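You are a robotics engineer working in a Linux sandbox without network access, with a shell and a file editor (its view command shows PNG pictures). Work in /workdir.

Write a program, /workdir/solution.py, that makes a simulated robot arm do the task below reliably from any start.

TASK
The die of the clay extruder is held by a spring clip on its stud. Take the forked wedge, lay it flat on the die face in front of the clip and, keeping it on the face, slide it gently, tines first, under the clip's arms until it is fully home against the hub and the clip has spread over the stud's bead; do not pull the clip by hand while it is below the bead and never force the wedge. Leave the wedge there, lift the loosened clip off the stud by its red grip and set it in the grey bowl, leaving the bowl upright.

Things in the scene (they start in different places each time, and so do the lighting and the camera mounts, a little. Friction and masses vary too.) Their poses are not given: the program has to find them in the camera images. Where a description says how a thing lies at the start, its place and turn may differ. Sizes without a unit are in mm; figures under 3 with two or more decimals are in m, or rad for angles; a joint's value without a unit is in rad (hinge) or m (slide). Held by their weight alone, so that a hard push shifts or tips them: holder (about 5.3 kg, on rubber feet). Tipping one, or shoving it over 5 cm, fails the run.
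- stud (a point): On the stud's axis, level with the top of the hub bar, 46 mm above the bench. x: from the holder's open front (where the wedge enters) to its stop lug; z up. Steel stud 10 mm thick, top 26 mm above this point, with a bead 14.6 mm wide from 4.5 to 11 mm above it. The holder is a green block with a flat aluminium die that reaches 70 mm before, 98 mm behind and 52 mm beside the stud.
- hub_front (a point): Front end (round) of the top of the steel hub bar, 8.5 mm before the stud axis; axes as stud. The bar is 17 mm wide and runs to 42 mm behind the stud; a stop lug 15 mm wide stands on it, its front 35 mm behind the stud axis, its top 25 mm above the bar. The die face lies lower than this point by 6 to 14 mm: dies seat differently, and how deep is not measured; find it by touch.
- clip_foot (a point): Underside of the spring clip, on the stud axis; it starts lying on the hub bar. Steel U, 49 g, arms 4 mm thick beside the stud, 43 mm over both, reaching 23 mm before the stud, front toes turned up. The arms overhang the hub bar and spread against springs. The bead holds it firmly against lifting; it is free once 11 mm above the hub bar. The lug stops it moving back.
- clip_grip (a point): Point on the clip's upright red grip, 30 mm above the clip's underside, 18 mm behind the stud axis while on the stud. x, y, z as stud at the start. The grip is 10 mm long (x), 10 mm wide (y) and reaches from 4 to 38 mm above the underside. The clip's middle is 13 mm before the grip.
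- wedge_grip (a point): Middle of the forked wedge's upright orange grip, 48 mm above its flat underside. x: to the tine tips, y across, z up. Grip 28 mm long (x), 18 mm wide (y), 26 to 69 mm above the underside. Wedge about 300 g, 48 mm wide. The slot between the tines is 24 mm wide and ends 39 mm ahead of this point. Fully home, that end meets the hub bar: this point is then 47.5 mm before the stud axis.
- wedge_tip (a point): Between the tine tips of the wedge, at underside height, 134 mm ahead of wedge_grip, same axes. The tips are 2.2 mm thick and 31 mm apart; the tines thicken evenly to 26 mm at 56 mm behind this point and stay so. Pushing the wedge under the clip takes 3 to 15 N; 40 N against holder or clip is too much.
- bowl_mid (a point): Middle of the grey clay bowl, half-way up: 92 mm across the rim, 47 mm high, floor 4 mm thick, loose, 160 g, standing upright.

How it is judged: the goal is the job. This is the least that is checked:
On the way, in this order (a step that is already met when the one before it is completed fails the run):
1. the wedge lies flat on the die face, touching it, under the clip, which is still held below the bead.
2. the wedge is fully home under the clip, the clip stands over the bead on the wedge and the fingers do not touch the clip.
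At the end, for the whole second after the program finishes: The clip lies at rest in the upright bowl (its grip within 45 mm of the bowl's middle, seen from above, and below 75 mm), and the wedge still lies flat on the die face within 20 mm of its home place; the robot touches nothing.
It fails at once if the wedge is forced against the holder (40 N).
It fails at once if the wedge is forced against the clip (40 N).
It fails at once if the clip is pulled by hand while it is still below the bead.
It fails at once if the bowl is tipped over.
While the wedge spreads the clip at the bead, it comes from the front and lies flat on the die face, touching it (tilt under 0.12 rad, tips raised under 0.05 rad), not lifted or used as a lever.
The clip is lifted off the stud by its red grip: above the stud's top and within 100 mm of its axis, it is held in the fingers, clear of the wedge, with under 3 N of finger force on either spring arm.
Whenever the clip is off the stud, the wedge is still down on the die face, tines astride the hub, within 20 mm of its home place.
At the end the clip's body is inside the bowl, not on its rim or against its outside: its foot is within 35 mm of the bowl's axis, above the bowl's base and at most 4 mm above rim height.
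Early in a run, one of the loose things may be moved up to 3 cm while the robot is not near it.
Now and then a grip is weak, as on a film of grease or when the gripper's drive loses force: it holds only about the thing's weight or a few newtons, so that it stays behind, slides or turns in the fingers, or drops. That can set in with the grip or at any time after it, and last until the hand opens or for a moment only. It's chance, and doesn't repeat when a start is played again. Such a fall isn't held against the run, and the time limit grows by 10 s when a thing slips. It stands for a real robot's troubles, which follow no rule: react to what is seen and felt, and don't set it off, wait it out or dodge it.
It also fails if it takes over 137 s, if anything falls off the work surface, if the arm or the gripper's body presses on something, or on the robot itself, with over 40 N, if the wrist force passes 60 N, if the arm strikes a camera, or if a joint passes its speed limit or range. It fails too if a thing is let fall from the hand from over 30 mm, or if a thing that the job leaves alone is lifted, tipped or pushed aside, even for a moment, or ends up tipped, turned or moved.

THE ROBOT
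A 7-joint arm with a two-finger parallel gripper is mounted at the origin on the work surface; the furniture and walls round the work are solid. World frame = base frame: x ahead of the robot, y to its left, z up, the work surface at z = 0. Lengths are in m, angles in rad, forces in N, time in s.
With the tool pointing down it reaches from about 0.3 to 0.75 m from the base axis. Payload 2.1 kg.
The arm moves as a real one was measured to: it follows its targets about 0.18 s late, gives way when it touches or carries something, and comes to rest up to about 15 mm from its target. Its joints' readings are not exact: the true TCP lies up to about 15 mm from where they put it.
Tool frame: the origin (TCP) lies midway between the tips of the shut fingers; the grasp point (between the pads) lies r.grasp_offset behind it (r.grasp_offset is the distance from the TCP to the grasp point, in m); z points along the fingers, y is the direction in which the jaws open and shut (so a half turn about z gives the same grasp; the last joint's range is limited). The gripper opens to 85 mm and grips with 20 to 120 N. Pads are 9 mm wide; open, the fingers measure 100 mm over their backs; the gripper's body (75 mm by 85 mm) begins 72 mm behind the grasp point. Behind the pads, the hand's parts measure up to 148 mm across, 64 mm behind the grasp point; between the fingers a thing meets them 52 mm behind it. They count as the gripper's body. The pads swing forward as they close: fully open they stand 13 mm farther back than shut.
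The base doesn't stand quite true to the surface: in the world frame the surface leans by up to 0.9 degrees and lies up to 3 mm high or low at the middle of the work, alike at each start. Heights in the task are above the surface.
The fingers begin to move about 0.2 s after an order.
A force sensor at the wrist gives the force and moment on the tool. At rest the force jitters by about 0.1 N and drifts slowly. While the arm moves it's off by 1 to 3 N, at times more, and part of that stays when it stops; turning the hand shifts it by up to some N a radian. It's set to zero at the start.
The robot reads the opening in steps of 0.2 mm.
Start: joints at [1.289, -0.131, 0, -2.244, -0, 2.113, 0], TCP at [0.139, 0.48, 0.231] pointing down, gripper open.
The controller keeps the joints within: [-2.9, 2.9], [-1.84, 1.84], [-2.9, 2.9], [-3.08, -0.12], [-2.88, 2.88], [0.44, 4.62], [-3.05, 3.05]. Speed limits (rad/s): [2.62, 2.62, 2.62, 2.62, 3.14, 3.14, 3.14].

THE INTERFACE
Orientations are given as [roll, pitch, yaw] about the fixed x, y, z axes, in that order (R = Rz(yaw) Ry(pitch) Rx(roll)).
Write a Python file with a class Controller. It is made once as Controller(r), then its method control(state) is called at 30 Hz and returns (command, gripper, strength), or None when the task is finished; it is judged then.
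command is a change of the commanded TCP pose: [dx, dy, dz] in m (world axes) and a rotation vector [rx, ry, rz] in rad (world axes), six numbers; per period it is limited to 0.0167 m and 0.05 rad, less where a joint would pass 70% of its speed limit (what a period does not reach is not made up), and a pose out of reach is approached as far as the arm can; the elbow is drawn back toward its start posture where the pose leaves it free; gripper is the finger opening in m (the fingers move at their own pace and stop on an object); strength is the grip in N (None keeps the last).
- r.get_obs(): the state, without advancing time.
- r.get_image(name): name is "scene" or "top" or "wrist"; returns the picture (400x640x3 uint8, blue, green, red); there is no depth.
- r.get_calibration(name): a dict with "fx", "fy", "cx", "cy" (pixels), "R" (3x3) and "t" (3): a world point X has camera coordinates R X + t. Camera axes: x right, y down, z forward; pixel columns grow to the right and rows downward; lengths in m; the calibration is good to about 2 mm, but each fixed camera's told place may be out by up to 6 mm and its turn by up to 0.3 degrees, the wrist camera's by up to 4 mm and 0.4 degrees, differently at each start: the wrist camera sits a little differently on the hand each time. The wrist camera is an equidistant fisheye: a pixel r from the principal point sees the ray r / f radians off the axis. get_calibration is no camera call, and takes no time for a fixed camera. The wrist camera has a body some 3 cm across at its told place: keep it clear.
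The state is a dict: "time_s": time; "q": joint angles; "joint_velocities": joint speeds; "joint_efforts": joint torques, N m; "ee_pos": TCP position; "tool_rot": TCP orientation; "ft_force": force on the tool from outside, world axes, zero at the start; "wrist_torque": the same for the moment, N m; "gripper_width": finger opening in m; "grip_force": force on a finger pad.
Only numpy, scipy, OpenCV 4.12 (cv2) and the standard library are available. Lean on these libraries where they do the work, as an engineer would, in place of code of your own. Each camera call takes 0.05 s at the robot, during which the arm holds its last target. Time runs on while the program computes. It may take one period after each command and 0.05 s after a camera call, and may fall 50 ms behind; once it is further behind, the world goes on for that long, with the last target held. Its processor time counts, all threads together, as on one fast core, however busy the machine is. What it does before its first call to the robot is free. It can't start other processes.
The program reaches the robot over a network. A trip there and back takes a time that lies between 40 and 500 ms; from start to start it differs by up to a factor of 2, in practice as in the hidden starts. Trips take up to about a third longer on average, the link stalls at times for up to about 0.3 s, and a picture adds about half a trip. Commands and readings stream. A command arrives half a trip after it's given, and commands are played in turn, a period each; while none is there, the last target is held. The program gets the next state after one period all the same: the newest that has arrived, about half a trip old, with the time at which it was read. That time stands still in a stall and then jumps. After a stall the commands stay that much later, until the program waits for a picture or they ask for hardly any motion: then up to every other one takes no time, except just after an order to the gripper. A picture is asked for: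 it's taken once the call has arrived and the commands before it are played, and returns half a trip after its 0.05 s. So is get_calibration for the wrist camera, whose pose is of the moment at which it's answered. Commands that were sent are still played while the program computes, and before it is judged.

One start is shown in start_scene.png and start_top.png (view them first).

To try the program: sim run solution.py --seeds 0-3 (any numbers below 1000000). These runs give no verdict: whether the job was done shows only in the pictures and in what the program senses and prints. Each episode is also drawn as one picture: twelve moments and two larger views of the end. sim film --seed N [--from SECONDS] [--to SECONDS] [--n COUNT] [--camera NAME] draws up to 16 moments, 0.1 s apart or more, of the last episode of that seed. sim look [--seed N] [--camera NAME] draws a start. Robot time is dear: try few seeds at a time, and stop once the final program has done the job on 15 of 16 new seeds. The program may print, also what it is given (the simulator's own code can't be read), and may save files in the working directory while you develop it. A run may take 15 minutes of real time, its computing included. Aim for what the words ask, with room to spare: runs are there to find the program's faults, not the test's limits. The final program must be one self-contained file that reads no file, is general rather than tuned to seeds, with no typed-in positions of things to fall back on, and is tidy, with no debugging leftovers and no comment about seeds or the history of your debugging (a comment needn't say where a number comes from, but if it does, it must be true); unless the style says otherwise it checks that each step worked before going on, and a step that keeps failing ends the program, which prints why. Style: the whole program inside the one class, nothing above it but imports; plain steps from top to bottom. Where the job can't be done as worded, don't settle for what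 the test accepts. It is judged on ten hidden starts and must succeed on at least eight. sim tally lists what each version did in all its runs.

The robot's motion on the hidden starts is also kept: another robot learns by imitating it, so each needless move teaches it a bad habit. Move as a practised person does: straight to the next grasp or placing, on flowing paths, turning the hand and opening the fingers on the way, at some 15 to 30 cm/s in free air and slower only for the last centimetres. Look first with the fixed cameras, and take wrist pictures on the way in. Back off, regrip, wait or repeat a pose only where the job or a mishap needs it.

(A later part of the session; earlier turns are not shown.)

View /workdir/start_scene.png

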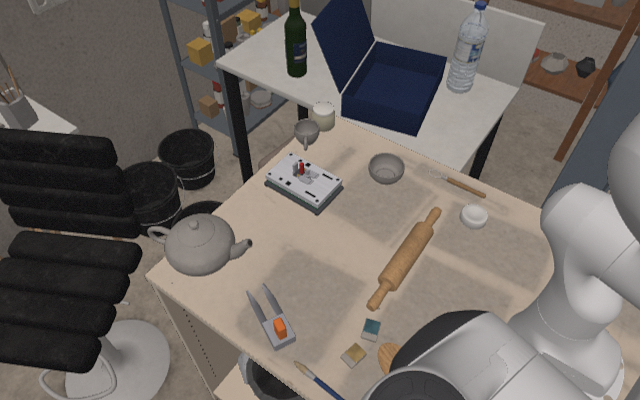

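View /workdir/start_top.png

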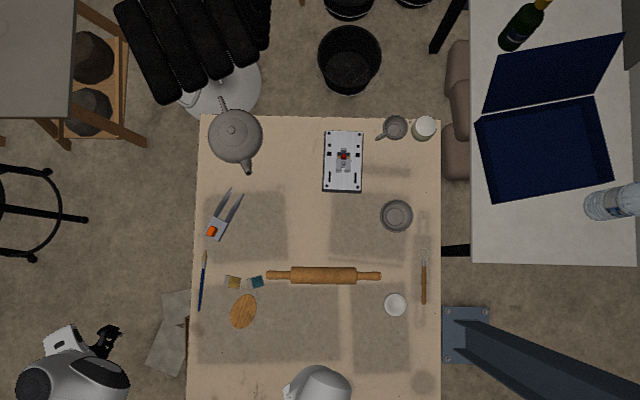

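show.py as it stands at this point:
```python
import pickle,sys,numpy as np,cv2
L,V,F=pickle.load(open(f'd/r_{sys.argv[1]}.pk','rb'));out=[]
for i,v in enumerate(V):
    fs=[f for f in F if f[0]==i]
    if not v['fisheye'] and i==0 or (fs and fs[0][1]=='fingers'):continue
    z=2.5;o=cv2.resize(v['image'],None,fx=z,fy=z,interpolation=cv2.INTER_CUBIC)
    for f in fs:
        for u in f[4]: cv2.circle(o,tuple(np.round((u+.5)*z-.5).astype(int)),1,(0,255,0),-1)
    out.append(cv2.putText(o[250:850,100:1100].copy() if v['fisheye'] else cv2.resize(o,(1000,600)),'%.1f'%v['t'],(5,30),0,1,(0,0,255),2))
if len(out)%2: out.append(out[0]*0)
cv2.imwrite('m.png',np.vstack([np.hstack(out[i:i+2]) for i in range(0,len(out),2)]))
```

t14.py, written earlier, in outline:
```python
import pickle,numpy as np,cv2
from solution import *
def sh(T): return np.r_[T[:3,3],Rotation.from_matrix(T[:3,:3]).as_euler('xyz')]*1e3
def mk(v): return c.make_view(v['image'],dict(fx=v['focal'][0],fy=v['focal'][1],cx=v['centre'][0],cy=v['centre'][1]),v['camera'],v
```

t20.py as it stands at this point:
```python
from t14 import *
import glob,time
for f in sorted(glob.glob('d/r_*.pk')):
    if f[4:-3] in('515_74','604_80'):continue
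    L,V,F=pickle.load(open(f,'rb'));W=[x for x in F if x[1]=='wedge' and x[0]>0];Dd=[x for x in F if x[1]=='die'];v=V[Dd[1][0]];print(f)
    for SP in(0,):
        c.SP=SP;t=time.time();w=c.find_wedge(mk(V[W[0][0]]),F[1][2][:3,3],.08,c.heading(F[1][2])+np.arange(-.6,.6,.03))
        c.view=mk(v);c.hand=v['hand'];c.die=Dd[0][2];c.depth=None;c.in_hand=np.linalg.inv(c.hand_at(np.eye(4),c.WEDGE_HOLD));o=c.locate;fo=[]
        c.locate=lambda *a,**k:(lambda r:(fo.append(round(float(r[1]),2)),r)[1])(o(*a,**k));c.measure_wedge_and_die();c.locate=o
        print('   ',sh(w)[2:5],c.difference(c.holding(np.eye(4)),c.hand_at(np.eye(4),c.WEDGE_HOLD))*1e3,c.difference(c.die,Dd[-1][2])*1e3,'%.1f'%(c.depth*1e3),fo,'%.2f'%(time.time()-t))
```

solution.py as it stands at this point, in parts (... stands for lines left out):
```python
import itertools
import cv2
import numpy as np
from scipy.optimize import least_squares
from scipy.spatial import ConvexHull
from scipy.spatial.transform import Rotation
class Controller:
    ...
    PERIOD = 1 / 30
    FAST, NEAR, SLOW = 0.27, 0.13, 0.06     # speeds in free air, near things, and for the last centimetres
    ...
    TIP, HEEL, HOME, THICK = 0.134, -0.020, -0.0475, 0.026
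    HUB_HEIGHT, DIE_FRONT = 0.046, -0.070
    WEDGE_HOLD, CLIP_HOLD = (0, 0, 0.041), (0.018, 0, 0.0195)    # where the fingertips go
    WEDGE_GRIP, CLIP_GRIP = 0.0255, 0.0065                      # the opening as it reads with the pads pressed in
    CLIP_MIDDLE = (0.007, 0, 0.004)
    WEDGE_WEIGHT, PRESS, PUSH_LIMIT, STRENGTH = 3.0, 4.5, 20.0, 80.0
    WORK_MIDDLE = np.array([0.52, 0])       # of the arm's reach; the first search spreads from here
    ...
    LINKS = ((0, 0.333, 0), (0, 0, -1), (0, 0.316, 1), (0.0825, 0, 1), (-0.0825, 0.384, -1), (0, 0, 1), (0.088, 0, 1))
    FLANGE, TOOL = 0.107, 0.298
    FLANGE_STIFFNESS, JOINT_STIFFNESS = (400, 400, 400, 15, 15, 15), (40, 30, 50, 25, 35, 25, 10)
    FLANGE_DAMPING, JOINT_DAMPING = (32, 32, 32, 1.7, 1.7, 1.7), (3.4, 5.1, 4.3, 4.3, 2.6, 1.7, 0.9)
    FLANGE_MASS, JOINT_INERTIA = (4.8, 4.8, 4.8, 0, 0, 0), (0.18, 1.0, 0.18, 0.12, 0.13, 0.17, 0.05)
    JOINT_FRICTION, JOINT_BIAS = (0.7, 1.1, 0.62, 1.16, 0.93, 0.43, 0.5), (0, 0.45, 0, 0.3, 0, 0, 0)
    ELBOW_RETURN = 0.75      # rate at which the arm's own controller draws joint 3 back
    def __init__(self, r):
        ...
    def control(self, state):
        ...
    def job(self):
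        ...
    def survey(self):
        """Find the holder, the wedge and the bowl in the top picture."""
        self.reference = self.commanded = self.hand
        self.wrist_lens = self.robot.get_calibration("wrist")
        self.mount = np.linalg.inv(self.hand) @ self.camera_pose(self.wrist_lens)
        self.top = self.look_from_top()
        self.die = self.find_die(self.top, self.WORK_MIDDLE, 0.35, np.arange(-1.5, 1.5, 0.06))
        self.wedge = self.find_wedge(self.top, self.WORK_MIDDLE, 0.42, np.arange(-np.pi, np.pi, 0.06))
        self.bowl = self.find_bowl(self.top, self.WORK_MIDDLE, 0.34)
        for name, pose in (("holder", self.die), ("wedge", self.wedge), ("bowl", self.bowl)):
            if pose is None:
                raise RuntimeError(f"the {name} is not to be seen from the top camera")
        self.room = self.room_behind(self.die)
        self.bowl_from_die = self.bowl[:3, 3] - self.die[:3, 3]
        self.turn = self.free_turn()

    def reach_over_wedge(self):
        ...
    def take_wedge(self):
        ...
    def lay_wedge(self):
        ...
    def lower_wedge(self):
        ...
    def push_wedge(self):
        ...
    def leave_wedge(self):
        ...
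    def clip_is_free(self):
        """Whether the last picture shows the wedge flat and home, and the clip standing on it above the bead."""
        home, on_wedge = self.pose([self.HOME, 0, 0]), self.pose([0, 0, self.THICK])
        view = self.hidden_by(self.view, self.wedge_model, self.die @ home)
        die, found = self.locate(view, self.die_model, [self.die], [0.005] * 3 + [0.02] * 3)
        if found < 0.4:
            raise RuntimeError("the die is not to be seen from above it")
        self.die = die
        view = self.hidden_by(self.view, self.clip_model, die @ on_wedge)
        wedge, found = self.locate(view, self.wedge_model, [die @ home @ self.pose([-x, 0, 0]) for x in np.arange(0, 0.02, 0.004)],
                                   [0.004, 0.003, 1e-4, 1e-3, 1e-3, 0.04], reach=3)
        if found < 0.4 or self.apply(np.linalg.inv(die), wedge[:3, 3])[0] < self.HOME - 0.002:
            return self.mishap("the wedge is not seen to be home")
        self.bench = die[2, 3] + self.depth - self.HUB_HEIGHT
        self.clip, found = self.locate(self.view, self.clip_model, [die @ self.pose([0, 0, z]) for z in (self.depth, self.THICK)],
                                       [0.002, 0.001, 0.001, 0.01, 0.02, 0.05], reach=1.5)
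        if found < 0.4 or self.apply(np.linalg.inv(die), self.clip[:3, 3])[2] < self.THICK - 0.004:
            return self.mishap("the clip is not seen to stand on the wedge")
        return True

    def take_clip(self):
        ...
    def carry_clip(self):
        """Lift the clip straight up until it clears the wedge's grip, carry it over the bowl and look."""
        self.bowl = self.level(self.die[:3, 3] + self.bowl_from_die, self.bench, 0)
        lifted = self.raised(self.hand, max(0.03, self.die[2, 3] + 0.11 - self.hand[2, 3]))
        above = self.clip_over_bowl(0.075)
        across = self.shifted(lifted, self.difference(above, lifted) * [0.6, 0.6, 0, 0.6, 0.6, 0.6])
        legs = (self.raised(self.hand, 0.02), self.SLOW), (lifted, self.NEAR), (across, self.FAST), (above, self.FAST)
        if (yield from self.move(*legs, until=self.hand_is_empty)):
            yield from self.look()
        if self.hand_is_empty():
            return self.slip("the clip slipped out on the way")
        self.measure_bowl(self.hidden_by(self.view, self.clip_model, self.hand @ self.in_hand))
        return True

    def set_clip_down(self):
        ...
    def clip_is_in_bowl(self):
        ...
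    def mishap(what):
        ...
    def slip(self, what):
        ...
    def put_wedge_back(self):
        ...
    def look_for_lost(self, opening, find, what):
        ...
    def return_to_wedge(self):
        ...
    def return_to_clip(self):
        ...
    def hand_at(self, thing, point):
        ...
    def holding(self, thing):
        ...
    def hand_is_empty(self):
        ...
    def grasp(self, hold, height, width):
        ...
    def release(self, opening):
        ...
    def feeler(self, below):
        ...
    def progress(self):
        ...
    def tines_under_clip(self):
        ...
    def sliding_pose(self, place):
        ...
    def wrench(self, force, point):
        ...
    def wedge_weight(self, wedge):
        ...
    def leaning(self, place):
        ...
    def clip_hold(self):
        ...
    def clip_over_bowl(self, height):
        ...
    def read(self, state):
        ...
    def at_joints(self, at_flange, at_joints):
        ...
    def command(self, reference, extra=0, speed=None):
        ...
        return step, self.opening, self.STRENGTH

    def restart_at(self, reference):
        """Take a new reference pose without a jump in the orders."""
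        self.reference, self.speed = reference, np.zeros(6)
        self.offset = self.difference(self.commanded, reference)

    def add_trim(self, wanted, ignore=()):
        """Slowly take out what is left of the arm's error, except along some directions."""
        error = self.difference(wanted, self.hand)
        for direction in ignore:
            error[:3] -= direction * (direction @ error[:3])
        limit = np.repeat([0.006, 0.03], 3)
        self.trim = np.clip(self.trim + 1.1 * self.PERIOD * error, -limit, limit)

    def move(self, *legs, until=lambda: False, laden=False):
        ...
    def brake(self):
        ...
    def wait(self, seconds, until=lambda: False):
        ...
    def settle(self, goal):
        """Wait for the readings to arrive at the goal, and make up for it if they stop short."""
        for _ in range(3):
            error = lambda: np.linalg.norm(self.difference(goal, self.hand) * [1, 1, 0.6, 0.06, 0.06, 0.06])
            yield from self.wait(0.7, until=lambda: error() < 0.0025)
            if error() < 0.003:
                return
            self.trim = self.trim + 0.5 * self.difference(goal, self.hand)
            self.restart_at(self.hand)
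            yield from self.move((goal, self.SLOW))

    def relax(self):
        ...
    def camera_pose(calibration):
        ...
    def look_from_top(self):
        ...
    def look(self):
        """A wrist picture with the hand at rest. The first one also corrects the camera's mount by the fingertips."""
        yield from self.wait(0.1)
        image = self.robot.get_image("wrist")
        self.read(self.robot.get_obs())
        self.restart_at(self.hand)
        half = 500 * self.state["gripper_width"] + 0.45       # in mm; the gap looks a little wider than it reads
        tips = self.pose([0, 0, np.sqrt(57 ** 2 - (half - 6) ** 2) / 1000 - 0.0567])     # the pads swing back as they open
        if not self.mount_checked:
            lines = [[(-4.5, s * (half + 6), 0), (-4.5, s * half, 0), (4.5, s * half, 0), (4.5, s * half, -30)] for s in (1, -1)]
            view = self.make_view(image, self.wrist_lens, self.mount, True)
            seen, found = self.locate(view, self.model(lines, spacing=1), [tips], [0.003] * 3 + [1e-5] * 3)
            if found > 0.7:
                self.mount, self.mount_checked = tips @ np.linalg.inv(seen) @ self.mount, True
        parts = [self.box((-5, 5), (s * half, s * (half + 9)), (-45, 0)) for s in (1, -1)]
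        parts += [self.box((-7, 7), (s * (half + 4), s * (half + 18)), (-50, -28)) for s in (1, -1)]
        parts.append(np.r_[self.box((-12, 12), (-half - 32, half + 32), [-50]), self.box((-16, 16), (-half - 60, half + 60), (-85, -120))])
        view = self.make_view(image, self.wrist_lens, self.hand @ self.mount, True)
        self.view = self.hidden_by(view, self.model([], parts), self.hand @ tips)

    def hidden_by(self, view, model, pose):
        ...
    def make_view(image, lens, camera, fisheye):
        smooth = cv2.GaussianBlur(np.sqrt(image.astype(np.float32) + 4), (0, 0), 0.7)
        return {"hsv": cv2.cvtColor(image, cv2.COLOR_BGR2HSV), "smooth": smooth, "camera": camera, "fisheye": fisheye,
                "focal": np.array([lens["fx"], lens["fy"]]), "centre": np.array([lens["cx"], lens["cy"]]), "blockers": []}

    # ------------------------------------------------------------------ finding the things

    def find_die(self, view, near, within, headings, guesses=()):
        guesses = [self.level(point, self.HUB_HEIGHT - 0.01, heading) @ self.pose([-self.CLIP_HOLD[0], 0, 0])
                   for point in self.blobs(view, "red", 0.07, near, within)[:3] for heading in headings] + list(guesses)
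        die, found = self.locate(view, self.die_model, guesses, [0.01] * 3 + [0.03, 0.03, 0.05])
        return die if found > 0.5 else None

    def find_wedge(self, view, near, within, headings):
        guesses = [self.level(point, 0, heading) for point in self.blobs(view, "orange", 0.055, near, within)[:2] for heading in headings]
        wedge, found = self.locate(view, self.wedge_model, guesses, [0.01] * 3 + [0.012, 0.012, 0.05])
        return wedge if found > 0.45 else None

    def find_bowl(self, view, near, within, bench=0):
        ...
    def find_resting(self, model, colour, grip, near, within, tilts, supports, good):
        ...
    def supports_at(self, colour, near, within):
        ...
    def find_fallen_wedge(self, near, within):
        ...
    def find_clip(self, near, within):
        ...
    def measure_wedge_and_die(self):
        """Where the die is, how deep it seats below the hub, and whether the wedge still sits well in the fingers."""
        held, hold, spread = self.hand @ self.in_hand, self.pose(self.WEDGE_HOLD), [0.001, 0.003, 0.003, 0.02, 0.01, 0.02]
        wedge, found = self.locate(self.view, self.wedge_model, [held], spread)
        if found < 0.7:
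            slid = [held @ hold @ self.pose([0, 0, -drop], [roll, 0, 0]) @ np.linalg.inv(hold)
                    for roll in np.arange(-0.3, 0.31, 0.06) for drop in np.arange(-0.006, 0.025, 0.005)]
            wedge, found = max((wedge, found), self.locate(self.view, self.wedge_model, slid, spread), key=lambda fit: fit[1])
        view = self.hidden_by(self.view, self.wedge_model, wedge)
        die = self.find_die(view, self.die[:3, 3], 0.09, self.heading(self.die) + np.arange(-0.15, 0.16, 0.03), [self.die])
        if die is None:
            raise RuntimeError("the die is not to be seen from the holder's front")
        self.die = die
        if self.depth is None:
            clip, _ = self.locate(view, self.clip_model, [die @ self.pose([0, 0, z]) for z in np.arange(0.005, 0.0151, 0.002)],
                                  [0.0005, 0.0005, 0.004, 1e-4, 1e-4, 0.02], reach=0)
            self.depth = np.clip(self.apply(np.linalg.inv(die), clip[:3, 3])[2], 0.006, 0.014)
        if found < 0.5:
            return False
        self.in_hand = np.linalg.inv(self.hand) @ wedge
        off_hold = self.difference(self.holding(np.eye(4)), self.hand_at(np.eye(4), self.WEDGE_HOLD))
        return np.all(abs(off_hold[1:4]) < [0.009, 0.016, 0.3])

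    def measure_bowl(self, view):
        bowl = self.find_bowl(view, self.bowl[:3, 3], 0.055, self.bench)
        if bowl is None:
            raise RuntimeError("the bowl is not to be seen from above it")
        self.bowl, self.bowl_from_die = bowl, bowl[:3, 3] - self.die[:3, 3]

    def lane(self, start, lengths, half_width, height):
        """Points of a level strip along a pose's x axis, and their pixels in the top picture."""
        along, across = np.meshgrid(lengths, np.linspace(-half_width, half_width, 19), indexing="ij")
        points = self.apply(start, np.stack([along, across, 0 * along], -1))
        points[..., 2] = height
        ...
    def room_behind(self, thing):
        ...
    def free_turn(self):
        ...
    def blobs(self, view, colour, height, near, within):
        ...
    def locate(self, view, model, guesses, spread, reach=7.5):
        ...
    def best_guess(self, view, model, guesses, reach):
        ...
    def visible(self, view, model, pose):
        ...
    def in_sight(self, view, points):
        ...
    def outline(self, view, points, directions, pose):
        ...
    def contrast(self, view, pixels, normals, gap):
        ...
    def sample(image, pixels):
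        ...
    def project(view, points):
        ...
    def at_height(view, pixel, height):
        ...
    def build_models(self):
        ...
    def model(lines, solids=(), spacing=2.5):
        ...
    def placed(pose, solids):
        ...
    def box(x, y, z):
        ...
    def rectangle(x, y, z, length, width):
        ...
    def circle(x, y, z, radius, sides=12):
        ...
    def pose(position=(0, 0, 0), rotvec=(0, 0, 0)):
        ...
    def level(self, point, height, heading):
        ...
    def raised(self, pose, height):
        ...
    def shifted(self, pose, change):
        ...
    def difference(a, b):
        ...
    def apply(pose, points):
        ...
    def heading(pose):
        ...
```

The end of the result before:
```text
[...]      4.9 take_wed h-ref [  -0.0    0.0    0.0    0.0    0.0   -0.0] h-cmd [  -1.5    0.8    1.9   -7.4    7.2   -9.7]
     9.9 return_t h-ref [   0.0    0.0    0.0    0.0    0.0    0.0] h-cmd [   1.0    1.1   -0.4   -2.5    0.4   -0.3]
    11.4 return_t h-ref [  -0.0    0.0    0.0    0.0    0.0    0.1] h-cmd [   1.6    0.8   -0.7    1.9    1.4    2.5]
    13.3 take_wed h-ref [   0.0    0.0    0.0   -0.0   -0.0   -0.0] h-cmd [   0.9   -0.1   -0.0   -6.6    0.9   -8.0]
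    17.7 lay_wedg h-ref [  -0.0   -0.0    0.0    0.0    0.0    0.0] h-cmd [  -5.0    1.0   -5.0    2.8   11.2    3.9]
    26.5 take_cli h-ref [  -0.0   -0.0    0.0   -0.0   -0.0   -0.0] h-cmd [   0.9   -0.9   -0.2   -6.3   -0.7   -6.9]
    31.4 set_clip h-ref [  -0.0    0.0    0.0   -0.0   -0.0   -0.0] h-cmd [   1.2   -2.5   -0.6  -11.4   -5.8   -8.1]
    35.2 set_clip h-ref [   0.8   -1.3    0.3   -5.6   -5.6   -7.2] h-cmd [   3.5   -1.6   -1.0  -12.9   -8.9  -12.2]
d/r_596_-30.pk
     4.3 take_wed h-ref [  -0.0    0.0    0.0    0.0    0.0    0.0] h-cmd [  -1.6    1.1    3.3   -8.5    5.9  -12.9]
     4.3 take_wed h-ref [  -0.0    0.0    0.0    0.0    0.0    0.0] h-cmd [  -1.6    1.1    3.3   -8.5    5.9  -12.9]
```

```bash
cd /workdir && cp solution.py s_old.py && python3 - <<'E'
s=open('solution.py').read()
old=s[s.index("    def find_die("):s.index("    def find_wedge(")]
new='''    def find_die(self, view, near, within, headings, heights, guesses=()):
        """The die is looked for under the clip's red grip, with its face at some heights, and at any other guessed poses."""
        guesses = [self.level(point, height, heading) @ self.pose([-self.CLIP_HOLD[0], 0, 0]) for height in heights
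                   for point in self.blobs(view, "red", height + 0.034, near, within)[:3] for heading in headings] + list(guesses)
        spread = [0.01] * 3 + [0.03, 0.03, 0.05]
        die, found = self.locate(view, self.die_model, guesses, spread)
        if die is not None and found < 0.93:
            die, found = self.locate(view, self.die_model, [die @ self.pose([x, 0, z]) for x in (-0.004, 0, 0.004) for z in (-0.004, 0, 0.004)], spread)
        return die if found > 0.5 else None

'''
s=s.replace(old,new)
s=s.replace("0.35, np.arange(-1.5, 1.5, 0.06))","0.35, np.arange(-1.5, 1.5, 0.06), [0.036])")
s=s.replace("die = self.find_die(view, self.die[:3, 3], 0.09, self.heading(self.die) + np.arange(-0.15, 0.16, 0.03), [self.die])",
"headings, heights = self.heading(self.die) + np.arange(-0.12, 0.13, 0.03), self.bench + np.array([0.033, 0.039, 0.045])\n        die = self.find_die(view, self.die[:3, 3], 0.09, headings, heights, [self.die])")
open('solution.py','w').write(s)
t=open('t20.py').read().replace("c.view=mk(v);","c.bench=w[2,3];c.view=mk(v);")
open('t20.py','w').write(t)
E
python3 t20.py
```

```text
d/r_479_-79.pk
    [  7.9  10.2 -11.1] [ 0.1  3.6  4.9 -2.2 -8.1 -3.9] [ 1.8 -0.7  5.2 -3.6 -6.   0.4] 11.4 [0.76, 0.96, 0.8] 0.20
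d/r_490_1.pk
    [  4.1 -12.3   3.8] [-0.1 -1.3 -0.9  8.2 -6.3 -5.5] [ 1.1  1.3  4.7 -4.4 -3.1  1.2] 12.8 [0.78, 0.97, 0.84] 0.20
d/r_512_38.pk
    [  2.8 -14.1   4.8] [ 0.2 -1.6 -0.9  8.2 -9.7 -7. ] [ 1.3  1.4  3.9  4.  -4.4  0.7] 11.8 [0.78, 0.98, 0.75] 0.19
d/r_514_92.pk
    [ 5.3  6.6 -5.4] [-0.3 -0.3  0.5 -3.  -4.7 -5.8] [ 0.9  0.8  3.3 -2.7 -6.7 -0. ] 9.6 [0.79, 0.95, 0.8] 0.19
d/r_522_-57.pk
    [ 5.2 -4.8 -9.9] [-0.1 -0.1  1.9  5.6 -2.  -5.8] [ 0.1  0.2  4.6 -0.3  2.3  1.5] 9.7 [0.79, 0.96, 0.74] 0.20
d/r_531_-72.pk
    [  3.3   6.  -13.3] [-0.1  1.1  1.7  0.4 -3.9 -6. ] [ 0.3  1.2  4.  -4.9 -2.1  1.9] 8.0 [0.76, 0.9, 0.91, 0.79] 0.23
d/r_532_23.pk
    [  2.  -10.4   2. ] [ 0.8 -0.7 -2.2  2.1 -3.2 -6.9] [ 0.7  2.   6.8 -4.4 -2.   2. ] 12.3 [0.78, 0.97, 0.78] 0.18
d/r_547_-98.pk
    [  6.1  14.3 -12.7] [ -0.2   1.8  10.3 -45.4 -10.3   3.2] [ 2.2 -0.7 -2.5 -6.1  3.7 -0.2] 12.9 [0.67, 0.82, 0.77, 0.96, 0.74] 0.34
d/r_551_-31.pk
    [ 7.4 -9.1  9.7] [-0.6  1.3 -0.7 10.2 -2.3 -7.3] [ 1.   2.9  6.  -4.8 -1.7  2. ] 6.0 [0.79, 0.96, 0.7] 0.20
d/r_559_10.pk
    [ 2.7  2.1 -7.2] [-0.3 -1.4 -0.2  7.   1.4 -1.8] [ 1.1  1.4  3.6 -0.7 -4.3  1. ] 7.7 [0.86, 0.96, 0.79] 0.20
d/r_567_64.pk
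    [  4.7 -15.6   8.7] [ 0.  -0.1 -0.5  8.6 -9.7 -6.7] [ 1.8  1.2  4.8 -6.1 -8.  -1.1] 8.8 [0.77, 0.97, 0.75] 0.19
d/r_581_-61.pk
    [ 4.3 -5.8  8.9] [ 0.1  3.4 -2.8 14.6 -7.4 -8.8] [ 0.2 -0.3  4.7  0.6  3.5  0.4] 13.3 [0.79, 0.95, 0.72] 0.17
d/r_588_-20.pk
    [ 4.6 -7.   0.3] [-0.2 -0.4  0.2  3.7 -6.9 -5.8] [ 0.6  1.7  4.7 -1.   0.7  1.6] 8.9 [0.79, 0.95, 0.84] 0.19
d/r_592_54.pk
    [ 8.6 -4.9 -7.9] [-0.5 -1.4  1.9 -6.3  2.7 -6.1] [ 0.2  1.4  6.6 -9.4 -3.2  2.9] 11.7 [0.77, 0.93, 0.94, 0.79] 0.23
d/r_596_-30.pk
    [ 4.5 -4.6 -8.7] [ 0.1  0.5 -0.5  2.9 -5.9 -3.2] [ 1.4  0.2  2.7 -3.7  6.4  2.2] 6.5 [0.78, 0.97, 0.79] 0.19
d/r_597_30.pk
    [  7.6   6.  -11.4] [-0.9 -4.2  1.6 14.2  2.8 -9.3] [ 2.4  3.3  4.2  3.6 -4.2  3.6] 7.9 [0.85, 0.97, 0.77] 0.19
d/r_605_-29.pk
    [ 3.   3.5 -7.7] [-0.  -0.9 -0.4  1.2 -4.4 -6.3] [  1.8   5.2   5.1 -12.8 -12.3   7.4] 13.3 [0.77, 0.97, 0.73] 0.20
```

```bash
cd /workdir && tail -22 outf_111.txt; python3 - <<'E'
import pickle,numpy as np
np.set_printoptions(precision=1,suppress=True,linewidth=200)
for id,a,b in(('592_54',31,35),('514_92',34,38),('588_-20',22.5,26)):
  L,V,F=pickle.load(open(f'd/r_{id}.pk','rb'));B=[f for f in F if f[1]=='bowl'];print(id,[b[2][:3,3]*1e3 for b in B])
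  for l in L[::3]:
    st=l['st']
    if a<st['time_s']<b: print('%.2f %s'%(st['time_s'],l['phase'][:8]),(l['hand']@l['inh'])[:3,3]*1e3,'ref %.1f'%((l['ref']@l['inh'])[2,3]*1e3),st['ft_force'],'%.1f'%(st['gripper_width']*1e3))
E
python3 show.py 592_54
```

View /workdir/m.png

```text
        die [603.7  57.9  45.4 -22.9 -16.1  96.6] 0.95
        clip [603.5  58.   57.2 -22.9 -16.1  96.4] 0.79
    [19.6] push_wedge
    [24.0] leave_wedge
        die [603.3  56.4  39.1 -17.2 -14.2  93.2] 0.97
        wedge [-48.4   1.2   0.   -0.   -0.2  -1.8] 0.81
        clip [ 0.7  0.3 26.5  0.7 -0.2 11.6] 0.83
    [26.5] take_clip
    [28.4] carry_clip
        bowl [431.5 263.    8.    0.    0.   -0. ] 0.80
    [31.4] set_clip_down
        bowl [433.5 261.    6.7   0.    0.   -0. ] 0.84
        clip [419.3 260.5  23.3 -51.   91.1  52.5] 0.73
        clip [418.2 264.8   7.9 -72.1  74.8  34.6] 0.59
        clip [418.8 258.3  30.9  11.3 498.8 187.1] 0.89
        clip [418.1 260.8  22.    8.1 494.4 181.8] 0.87
    Done: the clip is in the bowl.
    PUSH beadF 10.7 pitch -4..26 |y| 1.5 tipz -2.1..0.1 end -48.2 bowlF 2.9 turn 0.01
    inhand [-0.5 -1.4  1.9 -6.5  2.1 -6.4]
    log 592_54 room 0.25 depth 0.011722314825880889 t 34.625
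seed 111 drawn, picture: /workdir/pics/film_23_111.png
1 run
592_54 [array([396.7, 264.2,   0. ]), array([431.5, 263. ,   8. ]), array([433.5, 261. ,   6.7])]
31.46 set_clip [399.3 262.8  80.3] ref 80.1 [-0.1  0.  -0.3] 5.9
31.55 set_clip [399.3 262.9  80.3] ref 78.7 [-0.1 -0.1 -0.3] 5.9
31.62 set_clip [399.2 262.9  80.3] ref 75.0 [-0.  -0.1 -0.4] 5.9
31.74 set_clip [399.2 262.9  80.3] ref 68.5 [-0.  -0.1 -0.3] 5.9
31.86 set_clip [399.3 262.8  80.2] ref 59.4 [-0.1  0.1 -0.1] 5.9
31.95 set_clip [399.9 262.3  79.6] ref 50.2 [-0.6 -0.3 -0.1] 5.9
32.04 set_clip [403.2 262.3  77.6] ref 43.3 [-0.9 -0.2  0.2] 5.9
32.15 set_clip [411.  262.7  72.5] ref 39.3 [-0.1 -0.2  0.3] 5.9
32.23 set_clip [417.4 262.5  66.1] ref 36.4 [ 0.7 -0.   0.2] 5.9
32.35 set_clip [422.6 261.5  54.4] ref 33.6 [ 0.5 -0.3  0.1] 5.9
32.45 set_clip [423.3 260.7  45.2] ref 30.8 [ 0.2 -0.2 -0.4] 5.9
32.55 set_clip [423.5 260.9  39.7] ref 28.4 [ 0.3  0.2 -0.7] 5.9
32.64 set_clip [423.7 261.2  37.2] ref 26.8 [-0.2  0.6  0. ] 5.9
32.74 set_clip [423.6 261.6  35.4] ref 26.1 [-0.1  0.1  0.1] 5.9
32.85 set_clip [423.8 262.1  33.1] ref 26.0 [-0.3  0.2  0.8] 5.9
32.95 relax [424.  262.7  30.9] ref 31.6 [0.1 0.3 0.6] 5.9
33.05 relax [424.2 263.   29.5] ref 31.6 [-0.8 -0.1  3.4] 5.9
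33.14 set_clip [424.2 263.   29.5] ref 31.6 [-0.6  0.   2.8] 5.9
33.26 set_clip [424.3 262.9  29.5] ref 31.6 [-0.6 -0.   2.8] 5.9
33.34 set_clip [424.2 263.   29.5] ref 31.6 [-0.7 -0.   2.7] 5.9
33.44 set_clip [424.2 263.   29.5] ref 31.6 [-0.4 -0.3  2.7] 5.9
33.50 set_clip [424.2 263.   29.5] ref 32.0 [-0.4 -0.1  2.6] 5.9
33.65 set_clip [424.3 263.   29.6] ref 34.9 [-0.3 -0.2  1.7] 5.9
33.75 set_clip [424.4 263.   29.6] ref 42.1 [0.  0.1 0.5] 10.8
33.85 set_clip [424.5 262.7  29.6] ref 53.4 [ 0.3 -0.1  0.2] 25.7
33.95 set_clip [424.6 262.5  29.6] ref 66.3 [0.2 0.2 0.1] 28.0
34.03 set_clip [424.8 262.3  30. ] ref 79.3 [-0.1  0.2 -0.4] 28.0
34.16 set_clip [424.9 261.7  34.6] ref 91.2 [ 0.2 -0.  -0.9] 28.0
34.25 set_clip [425.1 261.3  42.8] ref 99.7 [-0.2 -0.4 -0.9] 28.0
34.36 set_clip [425.6 261.3  57.1] ref 103.6 [-0.3 -0.6 -0.3] 28.0
34.45 set_clip [426.  261.7  70.3] ref 104.4 [ 0.1 -0.1  0.5] 28.0
34.53 set_clip [426.  261.9  81.5] ref 104.5 [ 0.3 -0.   0.5] 28.0
514_92 [array([ 457. , -229.7,    0. ]), array([ 477.9, -227.6,    1.7]), array([ 475.7, -228.6,    0.8])]
34.46 set_clip [ 449.6 -233.6   78.2] ref 77.4 [ 0.1  0.2 -0.6] 6.1
34.54 set_clip [ 449.6 -233.6   78.2] ref 74.8 [-0.3  0.1 -0.6] 6.1
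34.63 set_clip [ 449.6 -233.6   78.2] ref 69.0 [-0.2  0.2 -0.5] 6.1
34.72 set_clip [ 449.6 -233.6   78.2] ref 60.2 [-0.2 -0.  -0.5] 6.1
34.84 set_clip [ 449.6 -233.6   78.2] ref 50.0 [-0.1  0.1 -0.6] 6.1
34.93 set_clip [ 449.7 -233.3   78.1] ref 41.1 [-0.3 -0.  -0.4] 6.1
35.06 set_clip [ 451.7 -231.4   75.6] ref 35.3 [-1.3  0.3  0.1] 6.1
35.17 set_clip [ 458.  -229.3   69.7] ref 31.9 [-0.7 -0.1  0.2] 6.1
35.23 set_clip [ 462.6 -227.9   64. ] ref 29.0 [0.2 0.4 0.5] 6.1
35.35 set_clip [ 468.  -226.3   53.5] ref 26.2 [ 0.1  0.4 -0.6] 6.1
35.46 set_clip [ 469.8 -226.1   45.2] ref 23.5 [-0.2  0.3 -0.4] 6.1
35.57 set_clip [ 470.3 -226.5   38.6] ref 21.3 [-0.   0.3 -0.4] 6.1
35.64 set_clip [ 469.9 -226.5   35.2] ref 20.1 [-0.8  0.2 -0.2] 6.1
35.76 set_clip [ 469.2 -226.4   31.9] ref 19.7 [-0.7  0.2  0.6] 6.1
35.85 relax [ 469.2 -226.6   30.6] ref 31.2 [-1.8  1.   3.9] 6.1
35.95 relax [ 469.3 -226.6   30.4] ref 31.2 [-1.8  0.8  4.6] 6.1
36.05 set_clip [ 469.5 -226.7   30.2] ref 31.2 [-2.2  0.9  5.9] 6.1
36.14 set_clip [ 469.7 -226.8   30. ] ref 31.2 [-2.4  0.9  6.4] 6.1
36.27 set_clip [ 470.  -226.9   30.1] ref 31.2 [-2.4  0.9  6.1] 6.1
36.34 set_clip [ 470.  -226.9   30. ] ref 31.2 [-2.1  0.9  6.2] 6.1
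36.46 set_clip [ 470.  -226.9   30. ] ref 32.1 [-1.1  0.8  5.5] 6.1
36.57 set_clip [ 470.1 -226.9   30.2] ref 36.3 [-1.6  0.2  3.1] 6.1
36.65 set_clip [ 470.1 -226.8   30.3] ref 45.1 [-1.3 -0.   2. ] 6.1
36.76 set_clip [ 470.2 -226.8   30.3] ref 57.2 [-0.2 -0.1  0.1] 12.1
36.87 set_clip [ 470.4 -226.2   30.2] ref 70.2 [-0.5 -0.2 -0.2] 27.3
36.94 set_clip [ 470.6 -225.7   30.2] ref 83.0 [-0.3 -0.1  0.1] 28.0
37.06 set_clip [ 470.6 -225.1   30.8] ref 94.4 [-0.2  0.2 -0.3] 28.0
37.14 set_clip [ 470.2 -224.6   33.9] ref 101.7 [ 0.3  0.1 -0.8] 28.0
37.25 set_clip [ 470.1 -224.1   43.3] ref 104.6 [-0.2 -0.1 -0.5] 28.0
37.33 set_clip [ 470.4 -223.9   52.9] ref 105.0 [-0.6  0.2  0.2] 28.0
37.42 set_clip [ 470.8 -224.    67.3] ref 105.0 [-0.6  0.5  0.5] 28.0
588_-20 [array([442.3, 193.1,   0. ]), array([444.2, 169.1,   0.2]), array([445.6, 167.7,  -3.6])]
22.67 set_clip [436.3 177.9  76.8] ref 76.4 [-0.1  0.1 -0.5] 6.4
22.67 set_clip [436.3 177.9  76.8] ref 73.9 [-0.1  0.1 -0.5] 6.4
22.92 set_clip [436.3 178.   76.8] ref 67.2 [-0.1  0.4 -0.6] 6.4
23.02 set_clip [436.3 177.9  76.8] ref 56.8 [-0.3  0.3 -0.5] 6.4
23.12 set_clip [436.3 177.9  76.8] ref 45.8 [-0.1  0.5 -0.8] 6.4
23.22 set_clip [436.3 177.5  76.4] ref 37.5 [ 0.   0.4 -0. ] 6.4
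23.32 set_clip [436.4 176.1  72.9] ref 32.6 [-0.1 -0.   0.9] 6.4
23.42 set_clip [436.4 173.2  64.5] ref 29.6 [ 0.1 -0.3  0.6] 6.4
23.50 set_clip [436.4 170.6  54.4] ref 26.8 [-0.2 -0.7 -0.2] 6.4
23.62 set_clip [436.3 168.2  40.5] ref 24.0 [-0.3  0.1 -0.9] 6.4
23.71 set_clip [436.1 167.7  33.1] ref 21.4 [-0.3 -0.1 -0.7] 6.4
23.82 set_clip [436.2 168.3  29.2] ref 19.4 [-0.2 -0.1 -0. ] 6.4
23.92 set_clip [436.3 168.9  27.7] ref 18.5 [-0.5  0.2  0.5] 6.4
24.02 set_clip [436.5 169.5  26.1] ref 18.2 [-0.6  0.9  1.1] 6.4
24.12 relax [436.8 169.8  24.9] ref 25.5 [-1.5 -0.1  5. ] 6.4
24.20 relax [436.9 169.8  24.8] ref 25.5 [-1.4  0.   4.3] 6.4
24.32 relax [437.  169.8  24.8] ref 25.5 [-1.4 -0.   4.1] 6.4
24.42 set_clip [437.  169.9  24.8] ref 25.5 [-1.5 -0.4  4.1] 6.4
24.50 set_clip [437.  169.9  24.8] ref 25.5 [-1.4 -0.4  4.1] 6.4
24.62 set_clip [437.  169.9  24.8] ref 25.5 [-1.2 -0.9  4. ] 6.4
24.71 set_clip [437.  169.9  24.8] ref 25.5 [-1.1 -0.5  4. ] 6.4
24.81 set_clip [437.  169.9  24.9] ref 25.5 [-1.  -0.5  3.3] 6.4
24.92 set_clip [437.  169.9  24.9] ref 25.5 [-1.  -0.6  2.6] 6.4
24.99 set_clip [437.1 169.9  24.9] ref 25.5 [-0.1  0.1 -0. ] 13.6
25.12 set_clip [437.1 169.8  24.9] ref 25.9 [ 0.1 -0.1  0.1] 28.0
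25.18 set_clip [437.1 169.7  24.9] ref 28.8 [-0.1 -0.  -0.1] 28.0
25.31 set_clip [437.2 169.5  24.9] ref 36.0 [-0.1 -0.2  0.1] 28.0
25.42 set_clip [437.2 169.4  24.8] ref 47.3 [0.1 0.1 0.3] 28.0
25.49 set_clip [437.2 169.4  24.8] ref 60.2 [-0.1  0.1  0.1] 28.0
25.61 set_clip [437.3 169.3  25.3] ref 73.2 [-0.3  0.  -0.5] 28.0
25.72 set_clip [437.3 168.9  29.3] ref 85.4 [ 0.4 -0.1 -0.6] 28.0
25.81 set_clip [437.4 168.4  37.5] ref 94.4 [ 0.1 -0.6 -1. ] 28.0
25.91 set_clip [438.  168.2  50.6] ref 98.8 [-0.   0.1 -0.8] 28.0
```

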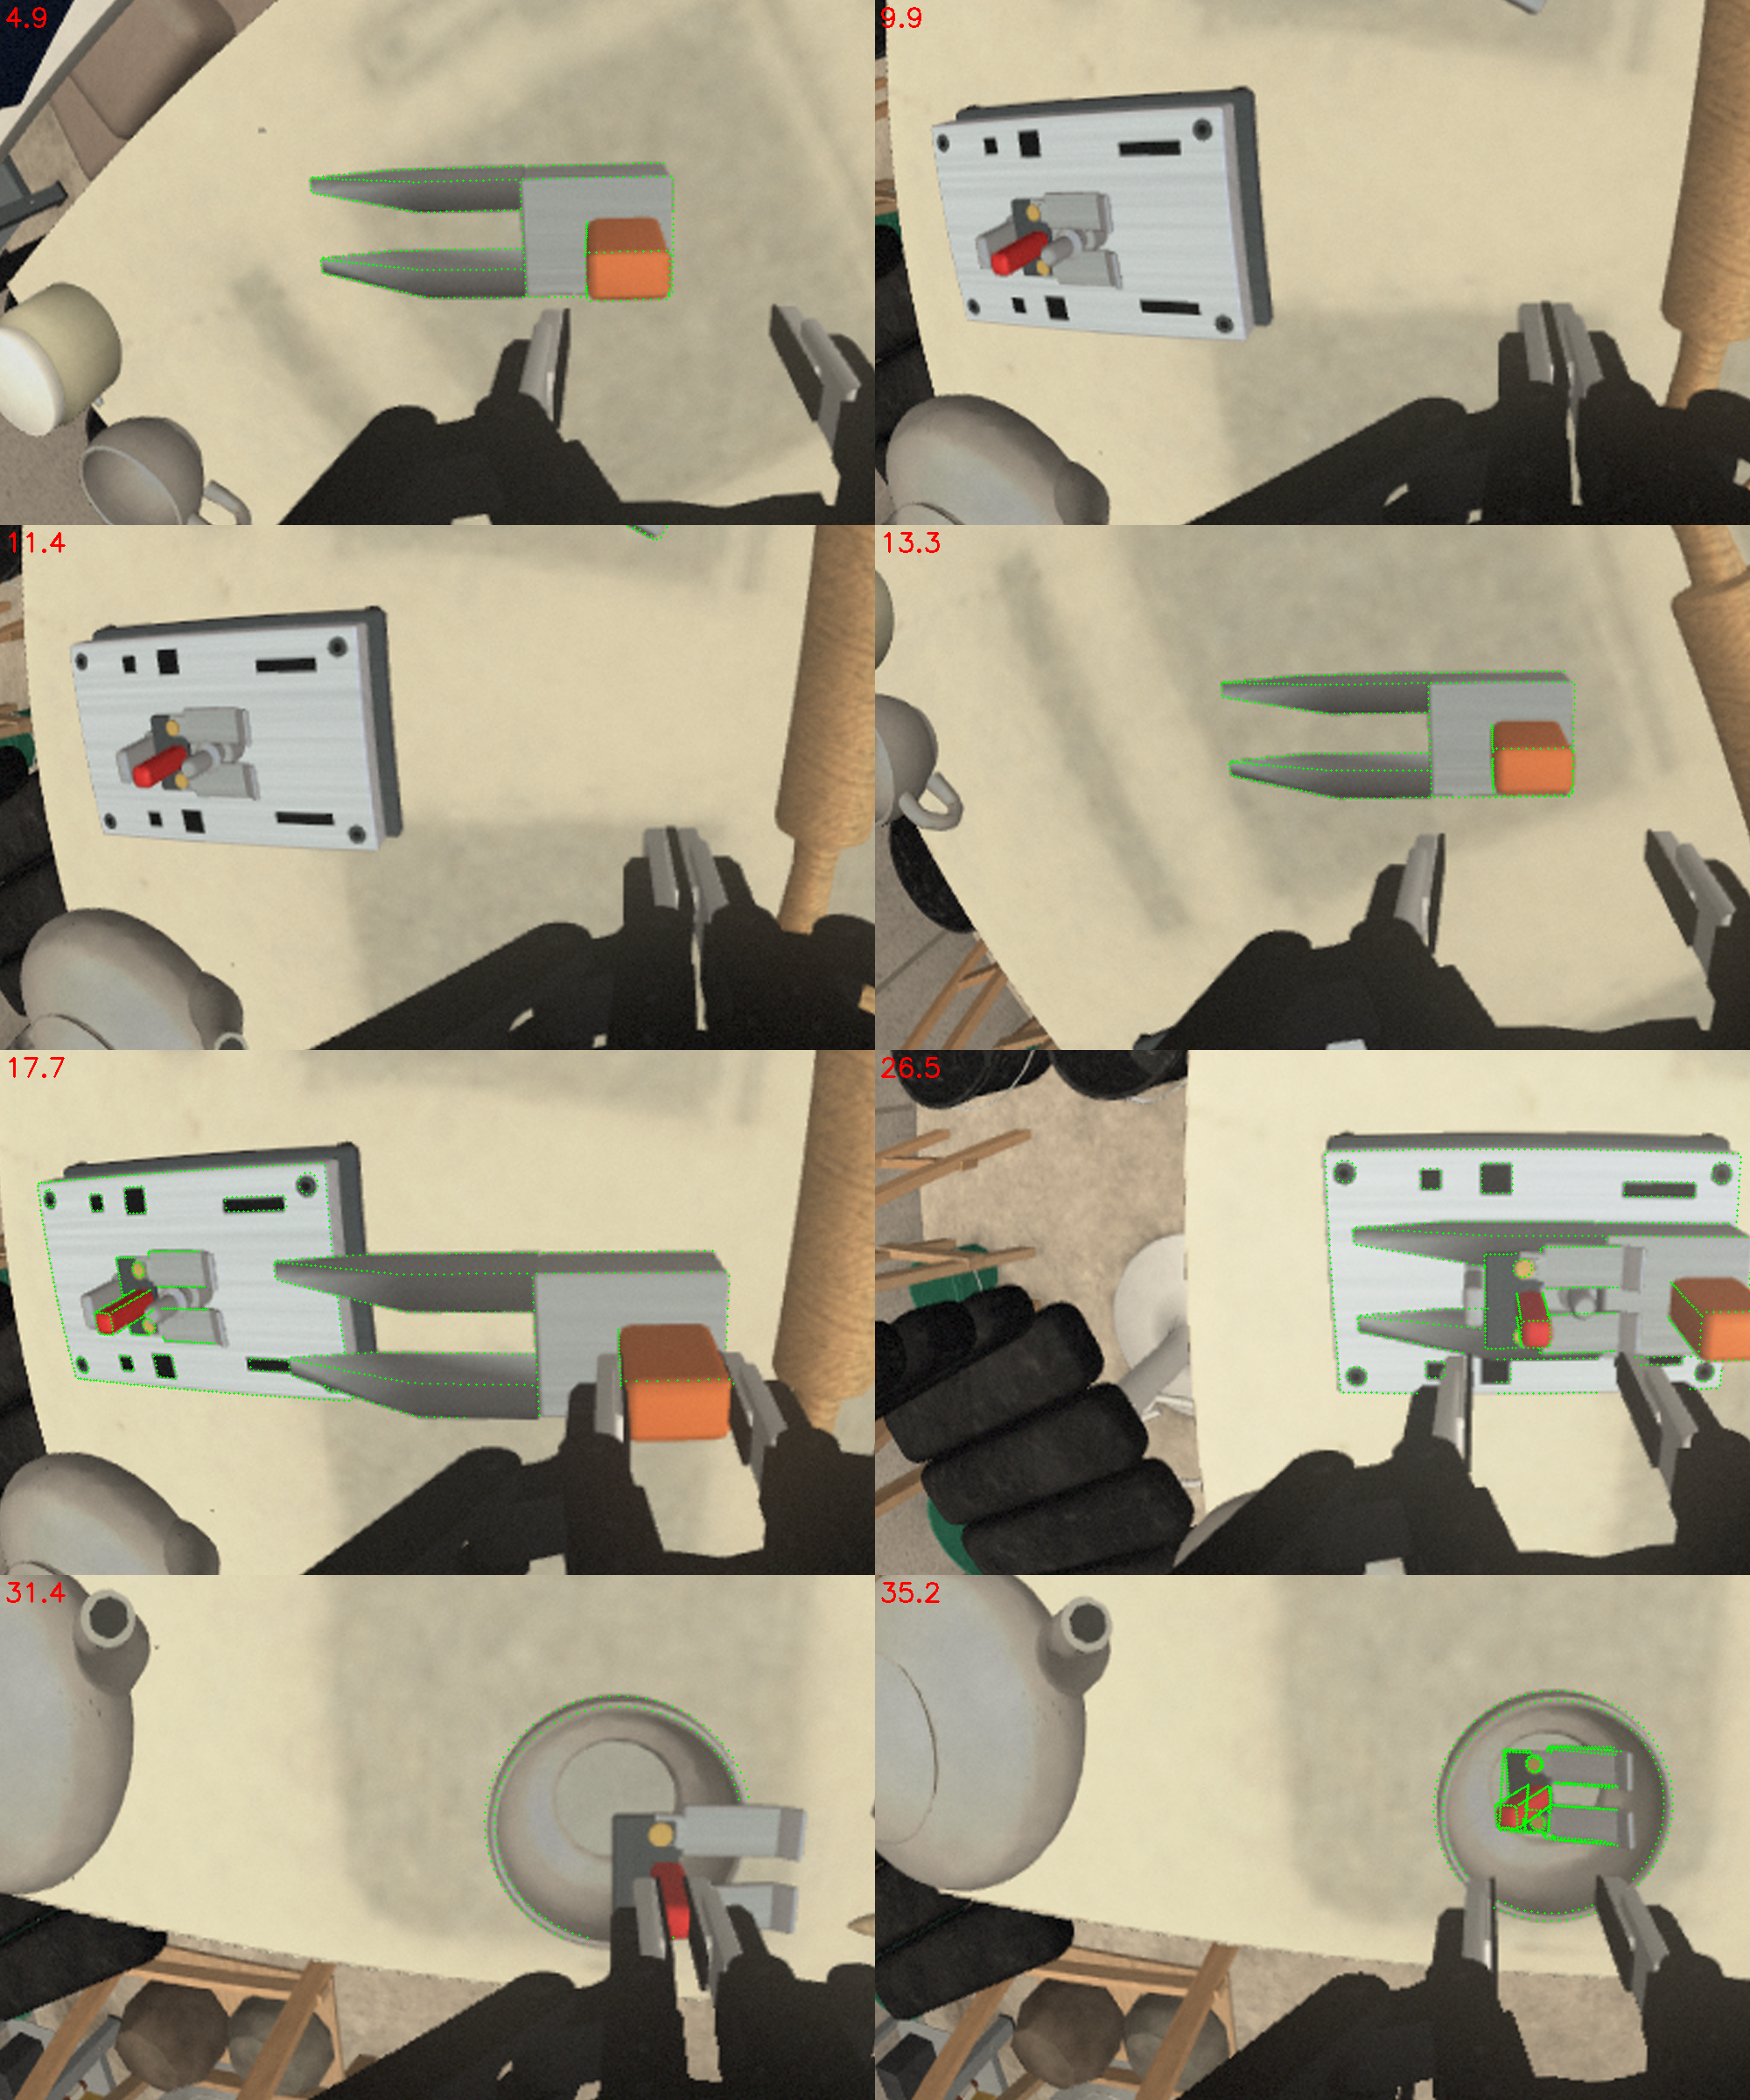

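```bash
cd /workdir && python3 - <<'E'
s=open('solution.py').read()
def rep(a,b):
    global s
    assert s.count(a)==1,a
    s=s.replace(a,b)
rep("< self.HOME - 0.002:","< self.HOME - 0.003:")
rep('''    def add_trim(self''','''    def catch_up(self):
        """Orders that were cut short at a joint's limit show as a gap between their sum and the free, resting hand."""
        gap = self.difference(self.hand, self.commanded) - self.give @ self.jacobian.T @ self.load
        if np.linalg.norm(self.force - self.load[:3]) < 2.5 and np.any(abs(gap) > np.repeat([0.009, 0.025], 3)):
            self.commanded, self.trim = self.shifted(self.commanded, gap), np.zeros(6)
            return True
        return False

    def add_trim(self''')
rep('''            self.trim = self.trim + 0.5 * self.difference(goal, self.hand)
''','''            if not self.catch_up():
                self.trim = self.trim + 0.5 * self.difference(goal, self.hand)
''')
rep('''        self.read(self.robot.get_obs())
        self.restart_at''','''        self.read(self.robot.get_obs())
        self.catch_up()
        self.restart_at''')
rep('''        self.measure_bowl(self.hidden_by(self.view, self.clip_model, self.hand @ self.in_hand))
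        return True
''','''        self.measure_held_clip()
        for _ in range(3):
            if self.measure_bowl(self.hidden_by(self.view, self.clip_model, self.hand @ self.in_hand)):
                return True
            yield from self.move((self.raised(self.hand, 0.04), self.NEAR))
            yield from self.look()
        raise RuntimeError("the bowl is not to be seen from above it")
''')
rep('''    def measure_bowl(self, view):
        bowl = self.find_bowl(view, self.bowl[:3, 3], 0.055, self.bench)
        if bowl is None:
            raise RuntimeError("the bowl is not to be seen from above it")
        self.bowl, self.bowl_from_die = bowl, bowl[:3, 3] - self.die[:3, 3]
''','''    def measure_held_clip(self):
        """Follow the clip if it has slid down in the fingers."""
        guesses = [self.raised(self.hand @ self.in_hand, -drop) for drop in np.arange(0, 0.017, 0.002)]
        clip, found = self.locate(self.view, self.clip_model, guesses, [0.001, 0.002, 0.003, 0.05, 0.02, 0.02], reach=3)
        if found > 0.6:
            self.in_hand = np.linalg.inv(self.hand) @ clip

    def measure_bowl(self, view):
        bowl = self.find_bowl(view, self.bowl[:3, 3], 0.055, self.bench)
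        if bowl is not None:
            self.bowl, self.bowl_from_die = bowl, bowl[:3, 3] - self.die[:3, 3]
        return bowl is not None
''')
open('solution.py','w').write(s)
E
cat > t23.py <<'E'
from t14 import *
import glob
np.set_printoptions(linewidth=200)
for f in sorted(glob.glob('d/r_*.pk')):
    L,V,F=pickle.load(open(f,'rb'));B=[x for x in F if x[1]=='bowl' and x[0]>0]
    if not B: continue
    v=V[B[0][0]];k=[l for l in L if l['st']['time_s']<v['t']-1e-6][-1];r=[]
    for d in(0,.01):
        c.view=mk(v);c.hand=v['hand'];c.in_hand=c.pose([0,0,-d])@k['inh'];o=c.locate;fo=[]
        c.locate=lambda *a,**k:(lambda r:(fo.append(round(float(r[1]),2)),r)[1])(o(*a,**k));c.measure_held_clip();c.locate=o
        r+=[sh(np.linalg.inv(k['inh'])@c.in_hand),fo]
    g=[]
    for v in V[1:]:
        k=[l for l in L if l['st']['time_s']<v['t']-1e-6][-1];c.read(v['st']);ld=np.zeros(6)
        if .02<v['st']['gripper_width']<.027: c.reference=c.hand;ld=c.wedge_weight(c.hand@k['inh'])
        g.append(abs(c.difference(c.hand,k['cmd'])-c.give@c.jacobian.T@ld))
    print(f,*r,np.max(g,0)*1e3)
E
python3 t23.py
```

```text
d/r_479_-79.pk [-0.1 -0.3 -0.1 -7.8 15.5 -9.9] [0.83] [ -0.   -0.7   1.5  -2.3  10.5 -10.3] [0.86] [ 2.5  3.3  4.6 11.5 12.4 13.2]
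d/r_490_1.pk [ -0.1  -1.2   0.3 -10.2  13.6  -0.7] [0.93] [-0.1 -1.6  1.4 -6.  15.3  1.1] [0.94] [ 2.7  1.9  3.8  9.6  7.8 13. ]
d/r_512_38.pk [ -0.1   0.   -1.9 -20.5   9.   -7.8] [0.95] [ -0.1  -0.5  -0.3 -15.8  13.3  -5.6] [0.93] [ 2.6  2.   3.8 10.2  8.2 12.7]
d/r_514_92.pk [  0.1   1.5   1.2   9.6  -4.4 -14.7] [0.92] [  0.1   1.5   1.2  10.   -4.4 -14.4] [0.94] [ 2.7  3.5  2.2 14.   6.6 15.1]
d/r_515_74.pk [ 0. -0. -0. -0.  0.  0.] [0.5] [ 0.1  0.  10.  -0.   0.   0. ] [0.52] [ 2.1  2.1  4.  12.1  5.3 15. ]
d/r_522_-57.pk [ -0.2   0.    0.1 -12.4  15.5  -9. ] [0.95] [-0.1 -0.5  1.7 -6.8 15.4 -7.9] [0.95] [ 2.5  1.6  1.4 12.   6.5 12.5]
d/r_531_-72.pk [ 0.  -0.1  0.  -7.3 10.  -0.5] [0.93] [ 0.1 -0.6  1.5 -1.5  7.3 -0.3] [0.94] [ 2.8  2.7  3.7 11.7  5.6 13.4]
d/r_532_23.pk [ -0.1   1.1  -6.  -30.6  17.6  -5.1] [0.94] [ -0.1   1.1  -6.  -31.9  17.5  -5.4] [0.93] [ 3.   2.4  3.8 15.8  8.7 15.7]
d/r_547_-98.pk [ -0.2  -1.1  -0.2 -11.2  17.2 -10.6] [0.96] [ -0.2  -1.1  -0.2 -11.   17.4 -10.1] [0.94] [ 3.1  2.1  1.9  8.5  8.1 13.1]
d/r_551_-31.pk [ 0.4  1.2 -6.3 -7.1  4.6 15.4] [0.88] [ 0.4  1.2 -6.3 -8.2  5.2 15.6] [0.9] [ 4.3  3.9 14.7 13.8 51.8 16.4]
d/r_559_10.pk [ -0.5  -1.1  -1.6 -20.7  20.2 -13.2] [0.87] [ -0.5  -1.1  -1.6 -20.9  20.1 -13.4] [0.89] [ 2.   3.2  3.6 11.2  2.8 11.5]
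d/r_567_64.pk [  0.    1.5  -0.1 -24.9  10.3 -21.6] [0.88] [  0.    1.3   0.5 -25.1  11.8 -21.6] [0.88] [ 3.   2.1  1.3 13.2  6.3 10.5]
d/r_581_-61.pk [ 0.2 -0.7 -0.8 -9.1 -1.7 -7.7] [0.91] [ 0.2 -1.2  0.7 -6.6  1.4 -6.2] [0.91] [ 3.3  2.8  3.  13.3  6.9 11.2]
d/r_588_-20.pk [ -0.    0.4  -0.4 -11.   14.9  -0.6] [0.84] [-0.   0.1  0.4 -7.1 16.8  0.9] [0.83] [ 2.8  1.8  3.5 10.1  6.9 12.9]
d/r_592_54.pk [  0.2   0.   -1.1 -29.6   0.9   3.5] [0.81] [  0.2  -0.8   2.  -12.8  -2.    3.2] [0.83] [ 3.5  2.5  1.9 12.9  8.9 12.2]
d/r_596_-30.pk [ -0.3  -1.9  -0.4 -28.9  15.   -9.8] [0.93] [ -0.3  -1.9  -0.4 -28.4  14.8  -9.9] [0.93] [ 2.3  2.1  3.3 15.3  6.9 17.3]
d/r_597_30.pk [ -0.    0.8  -0.6 -18.9  21.  -14.5] [0.93] [ -0.    0.8  -0.6 -19.1  20.9 -14.4] [0.94] [ 2.6  3.4  2.4 15.4  9.7 13. ]
d/r_604_80.pk [ 0. -0.  0.  0.  0.  0.] [0.45] [ 0.1 -0.1 10.   0.   0.   0. ] [0.56] [ 2.9  2.2  1.3 15.1  8.9 14.1]
d/r_605_-29.pk [ -0.1   0.1   1.3 -17.   13.9 -11.9] [0.93] [ -0.   -0.1   2.1 -12.8  14.1 -10.1] [0.94] [ 2.5  2.5  2.8 14.2  7.  13.1]
```

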